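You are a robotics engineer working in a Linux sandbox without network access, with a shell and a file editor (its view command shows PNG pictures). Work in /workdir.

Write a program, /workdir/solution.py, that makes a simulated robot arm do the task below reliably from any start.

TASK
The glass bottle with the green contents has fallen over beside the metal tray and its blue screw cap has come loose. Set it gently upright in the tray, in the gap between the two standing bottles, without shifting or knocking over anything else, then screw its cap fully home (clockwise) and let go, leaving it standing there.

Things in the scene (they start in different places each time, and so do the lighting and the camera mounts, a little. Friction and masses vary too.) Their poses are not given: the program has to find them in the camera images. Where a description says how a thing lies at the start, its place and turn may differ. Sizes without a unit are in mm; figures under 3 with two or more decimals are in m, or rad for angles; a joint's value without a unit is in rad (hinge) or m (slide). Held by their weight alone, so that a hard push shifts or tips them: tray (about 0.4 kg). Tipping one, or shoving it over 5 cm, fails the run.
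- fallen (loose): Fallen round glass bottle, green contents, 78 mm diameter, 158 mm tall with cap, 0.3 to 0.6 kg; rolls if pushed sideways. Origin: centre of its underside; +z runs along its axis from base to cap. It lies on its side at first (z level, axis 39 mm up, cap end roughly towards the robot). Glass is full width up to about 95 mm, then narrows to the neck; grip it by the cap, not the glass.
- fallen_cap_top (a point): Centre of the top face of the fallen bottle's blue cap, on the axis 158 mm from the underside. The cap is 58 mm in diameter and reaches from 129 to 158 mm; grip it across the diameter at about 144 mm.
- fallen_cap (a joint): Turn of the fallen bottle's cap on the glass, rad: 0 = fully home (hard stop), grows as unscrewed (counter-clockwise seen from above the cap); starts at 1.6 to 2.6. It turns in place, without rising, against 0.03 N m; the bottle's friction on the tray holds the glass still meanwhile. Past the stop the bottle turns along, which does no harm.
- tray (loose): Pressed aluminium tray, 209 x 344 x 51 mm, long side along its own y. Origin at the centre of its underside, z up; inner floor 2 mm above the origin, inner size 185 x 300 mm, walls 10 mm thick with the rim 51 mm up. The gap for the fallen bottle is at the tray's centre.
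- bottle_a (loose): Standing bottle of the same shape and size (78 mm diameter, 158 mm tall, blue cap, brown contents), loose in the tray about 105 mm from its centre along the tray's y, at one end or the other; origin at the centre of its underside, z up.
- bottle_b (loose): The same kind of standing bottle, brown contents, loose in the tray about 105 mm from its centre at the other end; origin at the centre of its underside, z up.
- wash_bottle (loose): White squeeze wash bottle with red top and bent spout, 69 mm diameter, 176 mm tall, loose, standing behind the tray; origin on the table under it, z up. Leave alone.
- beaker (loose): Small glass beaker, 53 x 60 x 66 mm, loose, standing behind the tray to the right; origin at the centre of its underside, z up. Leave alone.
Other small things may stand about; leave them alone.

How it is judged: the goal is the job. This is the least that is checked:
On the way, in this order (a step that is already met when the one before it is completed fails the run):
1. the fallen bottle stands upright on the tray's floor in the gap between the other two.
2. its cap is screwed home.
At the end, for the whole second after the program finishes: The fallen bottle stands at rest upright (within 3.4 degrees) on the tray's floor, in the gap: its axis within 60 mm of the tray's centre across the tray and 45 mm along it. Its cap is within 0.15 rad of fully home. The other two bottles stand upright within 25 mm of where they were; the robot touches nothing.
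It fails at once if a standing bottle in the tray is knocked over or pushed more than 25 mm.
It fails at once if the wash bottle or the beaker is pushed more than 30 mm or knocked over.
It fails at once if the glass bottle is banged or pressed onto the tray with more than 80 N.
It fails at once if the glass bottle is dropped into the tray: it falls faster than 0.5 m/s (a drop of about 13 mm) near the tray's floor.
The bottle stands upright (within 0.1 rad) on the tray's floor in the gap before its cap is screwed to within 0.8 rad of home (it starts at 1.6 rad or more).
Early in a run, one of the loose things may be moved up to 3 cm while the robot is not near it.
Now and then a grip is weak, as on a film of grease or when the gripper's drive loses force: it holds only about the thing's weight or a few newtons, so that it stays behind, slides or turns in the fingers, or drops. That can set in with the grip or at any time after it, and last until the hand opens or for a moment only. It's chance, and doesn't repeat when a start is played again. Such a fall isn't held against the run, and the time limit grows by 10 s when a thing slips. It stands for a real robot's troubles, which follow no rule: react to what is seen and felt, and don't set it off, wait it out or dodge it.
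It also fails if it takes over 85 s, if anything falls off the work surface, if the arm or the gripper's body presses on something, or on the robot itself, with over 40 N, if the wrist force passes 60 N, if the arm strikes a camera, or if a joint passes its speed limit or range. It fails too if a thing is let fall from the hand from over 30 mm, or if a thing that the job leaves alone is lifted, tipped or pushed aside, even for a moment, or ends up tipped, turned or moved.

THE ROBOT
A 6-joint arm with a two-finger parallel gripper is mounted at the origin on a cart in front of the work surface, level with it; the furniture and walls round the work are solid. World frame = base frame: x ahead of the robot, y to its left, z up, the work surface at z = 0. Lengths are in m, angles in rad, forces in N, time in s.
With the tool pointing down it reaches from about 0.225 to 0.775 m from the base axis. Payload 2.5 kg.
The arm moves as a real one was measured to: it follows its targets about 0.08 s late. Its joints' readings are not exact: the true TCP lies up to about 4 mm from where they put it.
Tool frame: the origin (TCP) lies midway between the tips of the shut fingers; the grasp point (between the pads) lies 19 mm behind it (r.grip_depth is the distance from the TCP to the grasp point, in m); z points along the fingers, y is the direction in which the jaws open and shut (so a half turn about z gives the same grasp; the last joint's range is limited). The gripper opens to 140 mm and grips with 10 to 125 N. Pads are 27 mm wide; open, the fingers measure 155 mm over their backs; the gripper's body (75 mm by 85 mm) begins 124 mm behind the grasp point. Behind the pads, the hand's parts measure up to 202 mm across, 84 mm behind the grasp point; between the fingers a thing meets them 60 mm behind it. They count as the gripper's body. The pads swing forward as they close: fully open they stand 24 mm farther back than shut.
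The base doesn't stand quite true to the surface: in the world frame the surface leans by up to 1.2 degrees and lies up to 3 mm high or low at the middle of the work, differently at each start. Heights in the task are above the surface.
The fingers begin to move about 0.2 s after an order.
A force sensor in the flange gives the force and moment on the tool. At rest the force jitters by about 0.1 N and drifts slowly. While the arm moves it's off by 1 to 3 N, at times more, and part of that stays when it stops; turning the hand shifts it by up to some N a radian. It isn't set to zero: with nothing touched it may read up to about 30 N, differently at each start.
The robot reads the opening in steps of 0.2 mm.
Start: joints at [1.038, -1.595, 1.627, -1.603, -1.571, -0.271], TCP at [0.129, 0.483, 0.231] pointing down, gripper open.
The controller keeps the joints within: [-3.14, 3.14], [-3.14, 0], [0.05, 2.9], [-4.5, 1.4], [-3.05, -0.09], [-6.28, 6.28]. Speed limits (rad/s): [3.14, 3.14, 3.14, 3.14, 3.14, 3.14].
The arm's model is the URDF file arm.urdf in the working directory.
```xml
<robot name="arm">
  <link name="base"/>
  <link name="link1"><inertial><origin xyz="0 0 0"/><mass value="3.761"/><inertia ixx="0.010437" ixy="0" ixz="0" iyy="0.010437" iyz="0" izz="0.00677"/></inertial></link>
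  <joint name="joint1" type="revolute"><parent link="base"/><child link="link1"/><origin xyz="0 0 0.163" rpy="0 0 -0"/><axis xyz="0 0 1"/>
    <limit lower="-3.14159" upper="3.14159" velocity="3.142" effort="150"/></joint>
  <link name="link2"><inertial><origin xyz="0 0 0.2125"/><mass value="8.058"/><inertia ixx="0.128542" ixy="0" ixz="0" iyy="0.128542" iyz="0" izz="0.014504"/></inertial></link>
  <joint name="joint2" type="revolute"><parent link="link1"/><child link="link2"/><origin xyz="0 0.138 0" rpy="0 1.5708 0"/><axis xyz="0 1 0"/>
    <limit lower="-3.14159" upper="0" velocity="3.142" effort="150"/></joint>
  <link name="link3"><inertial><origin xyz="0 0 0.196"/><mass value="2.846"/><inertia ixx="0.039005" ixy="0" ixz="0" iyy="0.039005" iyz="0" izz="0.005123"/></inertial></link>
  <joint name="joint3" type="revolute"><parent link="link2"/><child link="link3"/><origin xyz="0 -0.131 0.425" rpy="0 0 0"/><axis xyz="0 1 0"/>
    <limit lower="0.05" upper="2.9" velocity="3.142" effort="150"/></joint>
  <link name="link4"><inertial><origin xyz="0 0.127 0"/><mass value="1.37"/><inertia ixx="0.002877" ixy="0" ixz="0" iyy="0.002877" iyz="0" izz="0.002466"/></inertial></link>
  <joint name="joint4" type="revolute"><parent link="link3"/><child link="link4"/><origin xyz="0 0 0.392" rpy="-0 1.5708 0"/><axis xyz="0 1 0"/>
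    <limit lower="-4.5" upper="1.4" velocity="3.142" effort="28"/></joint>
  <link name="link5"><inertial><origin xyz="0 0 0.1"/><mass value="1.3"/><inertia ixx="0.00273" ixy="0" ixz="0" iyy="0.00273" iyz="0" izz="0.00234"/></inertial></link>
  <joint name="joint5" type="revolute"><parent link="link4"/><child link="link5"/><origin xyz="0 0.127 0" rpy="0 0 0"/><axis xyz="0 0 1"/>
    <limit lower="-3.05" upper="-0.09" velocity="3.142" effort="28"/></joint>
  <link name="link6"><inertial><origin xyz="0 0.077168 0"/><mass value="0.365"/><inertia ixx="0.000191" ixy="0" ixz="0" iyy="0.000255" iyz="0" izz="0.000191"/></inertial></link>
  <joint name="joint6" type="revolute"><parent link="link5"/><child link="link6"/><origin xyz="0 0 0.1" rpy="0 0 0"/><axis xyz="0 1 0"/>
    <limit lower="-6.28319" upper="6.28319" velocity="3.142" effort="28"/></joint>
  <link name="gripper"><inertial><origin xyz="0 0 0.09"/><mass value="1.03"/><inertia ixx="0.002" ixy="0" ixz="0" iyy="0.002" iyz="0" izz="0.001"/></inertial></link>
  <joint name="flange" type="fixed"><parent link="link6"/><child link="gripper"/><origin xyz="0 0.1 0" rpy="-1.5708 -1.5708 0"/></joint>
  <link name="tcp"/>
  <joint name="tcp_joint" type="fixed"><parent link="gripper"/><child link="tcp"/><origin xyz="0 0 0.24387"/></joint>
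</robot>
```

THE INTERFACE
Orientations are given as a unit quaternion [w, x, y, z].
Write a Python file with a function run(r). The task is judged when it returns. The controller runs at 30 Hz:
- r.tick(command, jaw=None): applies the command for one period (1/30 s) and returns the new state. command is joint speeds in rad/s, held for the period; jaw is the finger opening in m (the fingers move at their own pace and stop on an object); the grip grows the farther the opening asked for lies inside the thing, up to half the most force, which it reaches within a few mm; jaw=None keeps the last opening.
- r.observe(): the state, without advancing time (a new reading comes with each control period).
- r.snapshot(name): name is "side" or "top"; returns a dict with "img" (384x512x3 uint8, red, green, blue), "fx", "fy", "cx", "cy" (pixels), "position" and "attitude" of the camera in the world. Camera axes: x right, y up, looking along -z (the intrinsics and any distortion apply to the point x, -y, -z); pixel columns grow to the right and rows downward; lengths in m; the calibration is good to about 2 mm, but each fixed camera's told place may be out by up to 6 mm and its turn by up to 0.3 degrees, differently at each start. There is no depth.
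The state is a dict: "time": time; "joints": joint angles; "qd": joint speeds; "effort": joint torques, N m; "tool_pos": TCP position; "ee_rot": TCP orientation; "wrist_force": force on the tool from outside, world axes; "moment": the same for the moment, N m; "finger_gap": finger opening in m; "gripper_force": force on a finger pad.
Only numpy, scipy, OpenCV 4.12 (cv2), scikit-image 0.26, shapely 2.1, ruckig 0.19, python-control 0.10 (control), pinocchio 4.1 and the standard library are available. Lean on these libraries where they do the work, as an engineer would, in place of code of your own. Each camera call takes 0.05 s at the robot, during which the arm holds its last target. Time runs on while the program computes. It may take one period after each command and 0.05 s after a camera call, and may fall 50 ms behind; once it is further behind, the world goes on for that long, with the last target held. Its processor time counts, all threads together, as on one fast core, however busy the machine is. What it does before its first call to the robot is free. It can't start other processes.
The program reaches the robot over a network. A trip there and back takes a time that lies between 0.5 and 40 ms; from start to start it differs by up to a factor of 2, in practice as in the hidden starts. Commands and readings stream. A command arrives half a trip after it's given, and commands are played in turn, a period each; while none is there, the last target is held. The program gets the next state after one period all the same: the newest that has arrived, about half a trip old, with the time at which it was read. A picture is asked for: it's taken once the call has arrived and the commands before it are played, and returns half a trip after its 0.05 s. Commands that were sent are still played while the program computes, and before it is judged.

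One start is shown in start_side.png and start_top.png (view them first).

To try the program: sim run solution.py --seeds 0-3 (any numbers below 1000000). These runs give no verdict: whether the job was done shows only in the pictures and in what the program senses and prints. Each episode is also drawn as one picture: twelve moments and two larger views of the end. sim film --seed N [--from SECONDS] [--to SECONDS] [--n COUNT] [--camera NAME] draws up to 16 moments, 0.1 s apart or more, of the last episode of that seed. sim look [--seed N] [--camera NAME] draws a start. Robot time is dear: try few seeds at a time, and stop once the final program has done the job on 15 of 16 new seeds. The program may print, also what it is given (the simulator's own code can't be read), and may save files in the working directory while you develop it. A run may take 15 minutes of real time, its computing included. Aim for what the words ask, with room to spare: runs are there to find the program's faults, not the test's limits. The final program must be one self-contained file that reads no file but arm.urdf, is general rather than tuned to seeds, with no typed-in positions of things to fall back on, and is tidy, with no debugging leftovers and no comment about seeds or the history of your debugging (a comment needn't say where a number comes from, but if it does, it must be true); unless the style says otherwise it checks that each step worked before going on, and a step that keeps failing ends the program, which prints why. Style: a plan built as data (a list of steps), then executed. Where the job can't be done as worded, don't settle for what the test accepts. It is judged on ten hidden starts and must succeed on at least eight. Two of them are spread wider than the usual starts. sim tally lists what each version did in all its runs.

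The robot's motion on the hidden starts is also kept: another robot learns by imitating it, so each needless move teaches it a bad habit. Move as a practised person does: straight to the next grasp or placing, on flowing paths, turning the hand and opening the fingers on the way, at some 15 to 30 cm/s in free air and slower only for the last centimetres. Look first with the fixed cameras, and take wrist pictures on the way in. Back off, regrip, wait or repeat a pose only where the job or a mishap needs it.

View /workdir/start_side.png

View /workdir/start_top.png

```bash
cd /workdir; ls -la; sim --help; sim run --help; sim look --help; sim film --help; nproc; python -V
```

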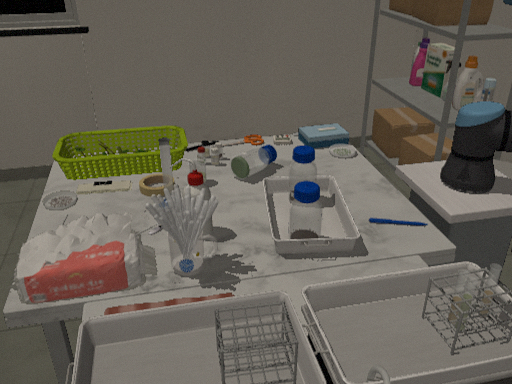

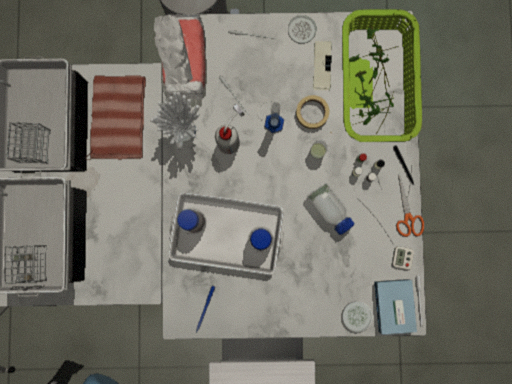

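```text
total 676
drwxr-xr-x  3 agent agent   4096 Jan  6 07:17 .
drwxr-xr-x 23 root  root    4096 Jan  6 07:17 ..
-rw-r--r--  1 agent agent   2854 Jan  1  1970 arm.urdf
drwxr-xr-x  2 agent agent   4096 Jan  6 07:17 pics
-rw-r--r--  1 agent agent 333089 Jan  1  1970 start_side.png
-rw-r--r--  1 agent agent 337972 Jan  1  1970 start_top.png
usage: sim [-h] {run,look,film,tally} ...

positional arguments:
  {run,look,film,tally}

options:
  -h, --help            show this help message and exit
usage: sim run [-h] [--seeds SEEDS] [--film] program

positional arguments:
  program

options:
  -h, --help     show this help message and exit
  --seeds SEEDS
  --film
usage: sim look [-h] [--seed SEED] [--camera CAMERA]

options:
  -h, --help       show this help message and exit
  --seed SEED
  --camera CAMERA
usage: sim film [-h] [--seed SEED] [--from START] [--to STOP] [--n N]
                [--camera CAMERA]

options:
  -h, --help       show this help message and exit
  --seed SEED
  --from START
  --to STOP
  --n N
  --camera CAMERA
4
Python 3.13.15
```

```bash
cd /workdir; ls pics; cat arm.urdf | head -5; for s in 0 1 2; do sim look --seed $s; done; sim look --seed 0 --camera top; ls -la pics; python -c "
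import cv2
for n in ['side','top']:
    im=cv2.imread(f'start_{n}.png');print(im.shape);cv2.imwrite(f'/tmp/{n}.png',cv2.resize(im,None,fx=3,fy=3,interpolation=cv2.INTER_CUBIC))
"
```

View /tmp/top.png

View /tmp/side.png

```text
<robot name="arm">
  <link name="base"/>
  <link name="link1"><inertial><origin xyz="0 0 0"/><mass value="3.761"/><inertia ixx="0.010437" ixy="0" ixz="0" iyy="0.010437" iyz="0" izz="0.00677"/></inertial></link>
  <joint name="joint1" type="revolute"><parent link="base"/><child link="link1"/><origin xyz="0 0 0.163" rpy="0 0 -0"/><axis xyz="0 0 1"/>
    <limit lower="-3.14159" upper="3.14159" velocity="3.142" effort="150"/></joint>
picture: /workdir/pics/look_1.png
picture: /workdir/pics/look_2.png
picture: /workdir/pics/look_3.png
picture: /workdir/pics/look_4.png
total 1332
drwxr-xr-x 2 agent agent   4096 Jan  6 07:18 .
drwxr-xr-x 3 agent agent   4096 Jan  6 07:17 ..
-rw-r--r-- 1 agent agent 334937 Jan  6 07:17 look_1.png
-rw-r--r-- 1 agent agent 336612 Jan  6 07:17 look_2.png
-rw-r--r-- 1 agent agent 339167 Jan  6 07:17 look_3.png
-rw-r--r-- 1 agent agent 337461 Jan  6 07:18 look_4.png
(384, 512, 3)
(384, 512, 3)
```

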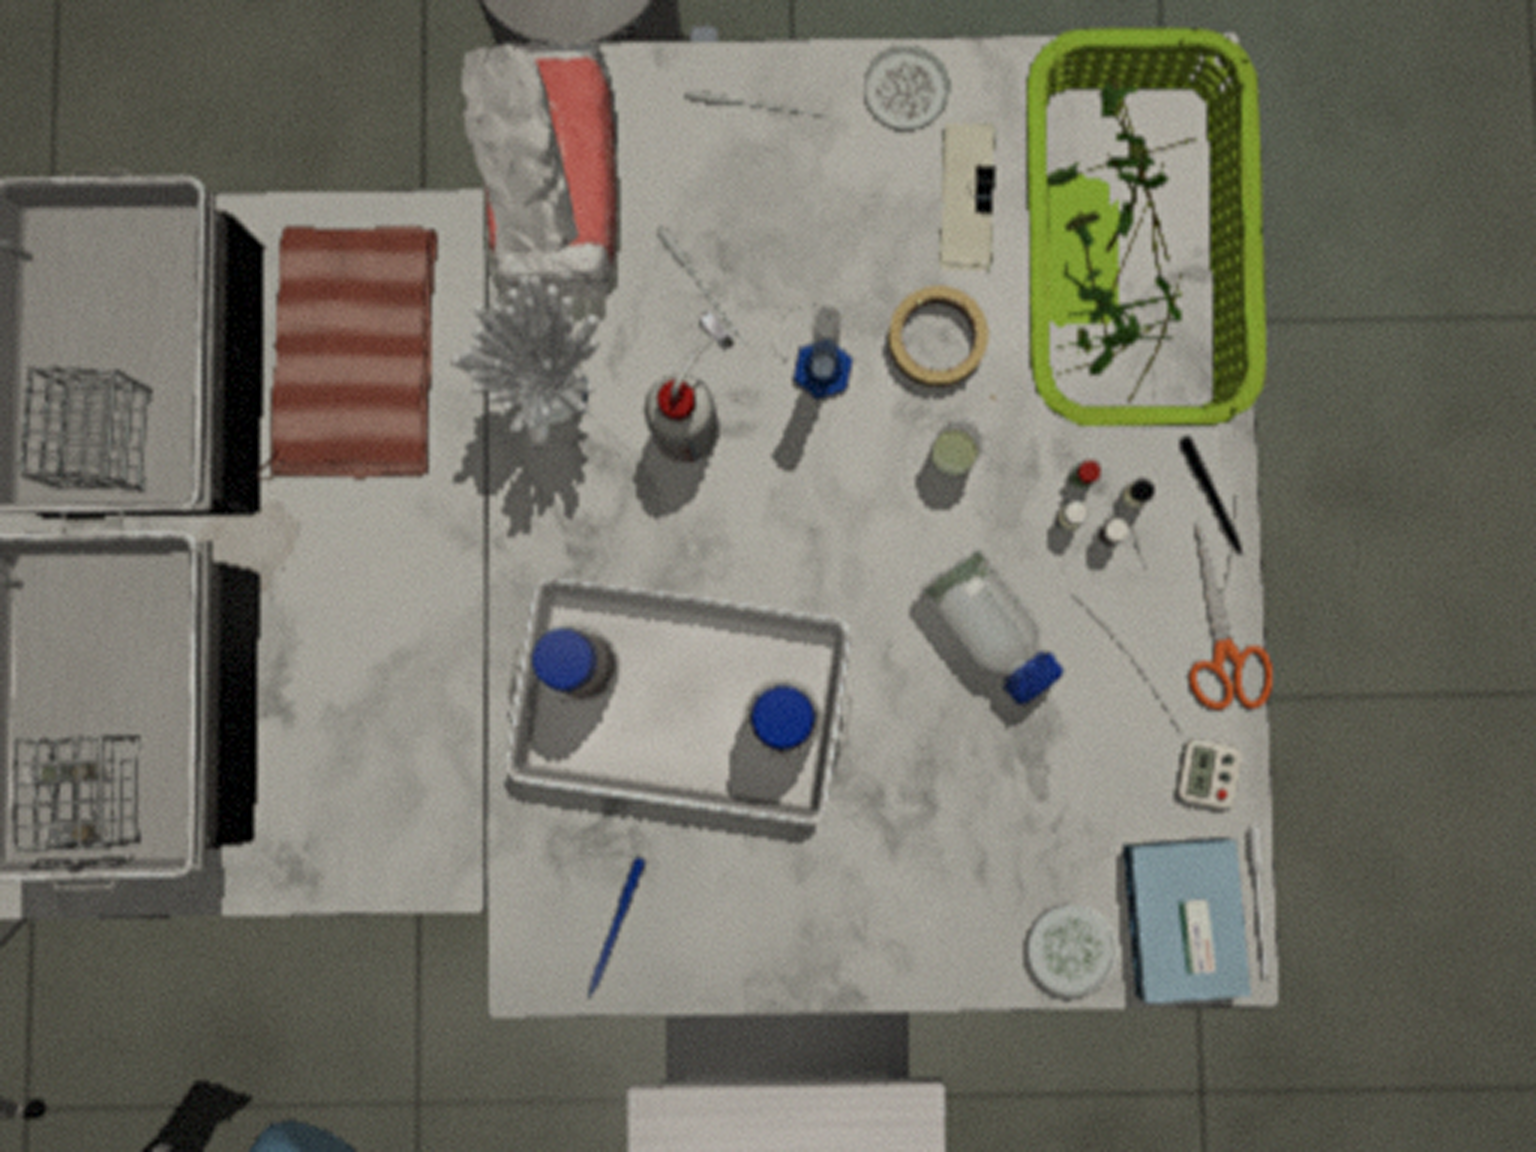

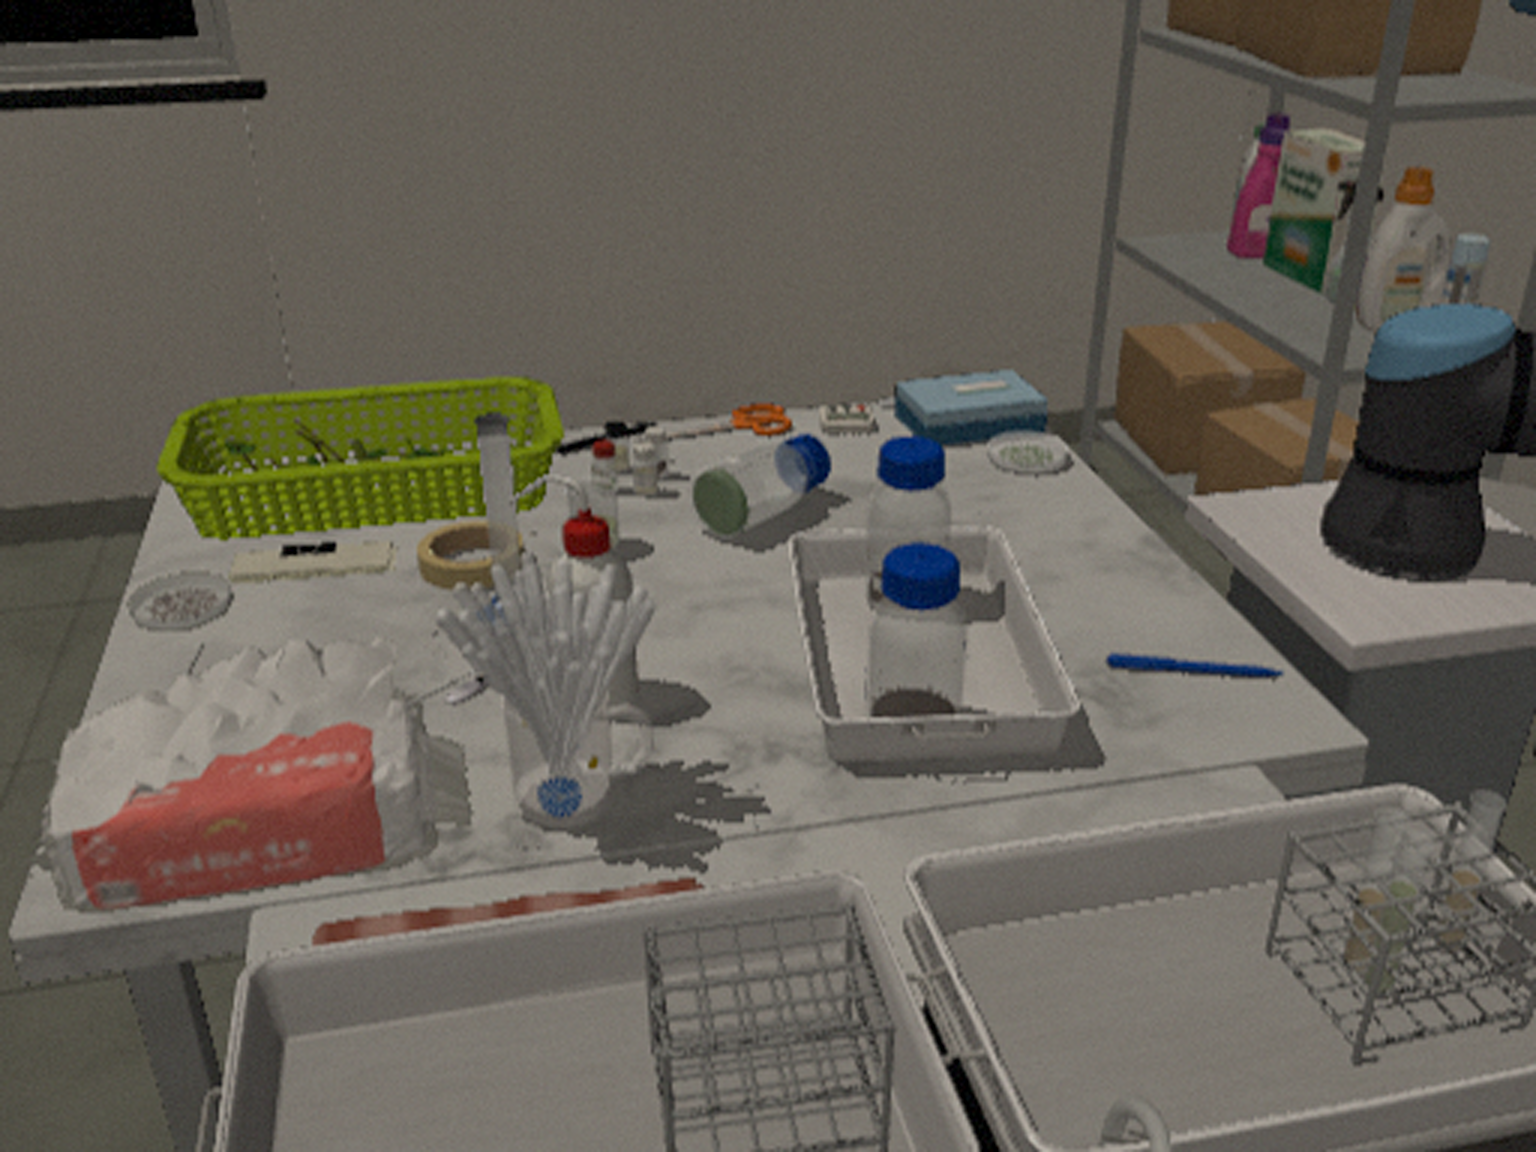

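```bash
cd /workdir; mkdir -p dev data; cat > dev/grab.py <<'E'
import pickle, time, numpy as np, os
def run(r):
    s=r.observe()
    d={n:r.snapshot(n) for n in ('top','side')}
    d['s']=s
    k=len([f for f in os.listdir('data') if f.startswith('g')])
    pickle.dump(d,open(f'data/g{time.time_ns()}.pkl','wb'))
    print(s)
    for n in ('top','side'): print(n,{k:v for k,v in d[n].items() if k!='img'})
    print([a for a in dir(r) if not a.startswith('_')], r.grip_depth)
E
sim run dev/grab.py --seeds 0-1; ls data pics
for s in $(seq 0 19); do sim look --seed $s --camera top; done | tail -1
```

```text
seed 0: ran (1.4 s)
  peaks (forces smoothed over 0.04 s; joint_speed as a share of its limit): {'wrist_N': 0.02, 'joint_speed': 0.0}
  printed:
    {'time': 0.0, 'joints': array([ 1.0377  , -1.5945  ,  1.6272  , -1.6035  , -1.5708  , -0.271308]), 'qd': array([ 7.47655675e-04, -4.03084618e-05, -6.19409667e-04, -9.56841063e-04,
           -2.40172994e-04, -5.51277632e-04]), 'effort': array([ 4.01304190e-02, -2.29933103e+01, -2.36805192e+01, -2.66613968e+00,
           -2.35115292e-02,  1.61768141e-02]), 'tool_pos': array([0.12940581, 0.48297266, 0.23119886]), 'ee_rot': array([1.01672086e-06, 7.93349974e-01, 6.08765817e-01, 2.39008296e-06]), 'wrist_force': array([ 2.91262806,  5.3640797 , -8.9699067 ]), 'moment': array([ 0.13816221, -0.17399457, -0.05773803]), 'gripper_force': 0.0, 'finger_gap': 0.139932}
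    top {'fx': 525.0143210097201, 'fy': 525.0143210097201, 'cx': 259.49819837057765, 'cy': 196.72725653135709, 'position': array([0.51341498, 0.01200166, 1.61656917]), 'attitude': array([ 0.70712838,  0.03610064, -0.02924523, -0.70555717])}
    side {'fx': 485.85879583228376, 'fy': 485.85879583228376, 'cx': 254.65797724355212, 'cy': 190.95718585629083, 'position': array([0.90548687, 1.14377808, 0.67865213]), 'attitude': array([0.10129943, 0.05642142, 0.51364348, 0.85013259])}
    ['MotionError', 'grip_depth', 'observe', 'snapshot', 'tick'] 0.0188
seed 1: ran (1.4 s)
  peaks (forces smoothed over 0.04 s; joint_speed as a share of its limit): {'wrist_N': 0.04, 'joint_speed': 0.0}
  printed:
    {'time': 0.0, 'joints': array([ 1.0377  , -1.5945  ,  1.6272  , -1.6035  , -1.5708  , -0.271296]), 'qd': array([-5.82417033e-05,  2.71441791e-04, -9.43070557e-04,  3.54942158e-04,
            1.00582082e-03,  8.27864423e-04]), 'effort': array([-4.35235745e-01, -2.22353182e+01, -2.37064823e+01, -2.69561708e+00,
            6.31724775e-03,  3.75942519e-02]), 'tool_pos': array([0.12940581, 0.48297266, 0.23119886]), 'ee_rot': array([1.01670652e-06, 7.93353626e-01, 6.08761057e-01, 2.39008906e-06]), 'wrist_force': array([ 0.73415431, -5.2805664 , -2.31751306]), 'moment': array([-0.04604569,  0.02583401, -0.05181484]), 'gripper_force': 0.0, 'finger_gap': 0.139932}
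    top {'fx': 525.0143210097201, 'fy': 525.0143210097201, 'cx': 259.49819837057765, 'cy': 196.72725653135709, 'position': array([0.53929768, 0.02106961, 1.61113769]), 'attitude': array([-0.70006237, -0.01766687,  0.0215969 ,  0.71353635])}
    side {'fx': 485.85879583228376, 'fy': 485.85879583228376, 'cx': 254.65797724355212, 'cy': 190.95718585629083, 'position': array([0.93416407, 1.15700534, 0.68058118]), 'attitude': array([0.10263236, 0.06683071, 0.51192015, 0.85025762])}
    ['MotionError', 'grip_depth', 'observe', 'snapshot', 'tick'] 0.0188
2 run
data:
g1799219899022251923.pkl
g1799219900121640305.pkl

pics:
look_1.png
look_2.png
look_3.png
look_4.png
picture: /workdir/pics/look_24.png
```

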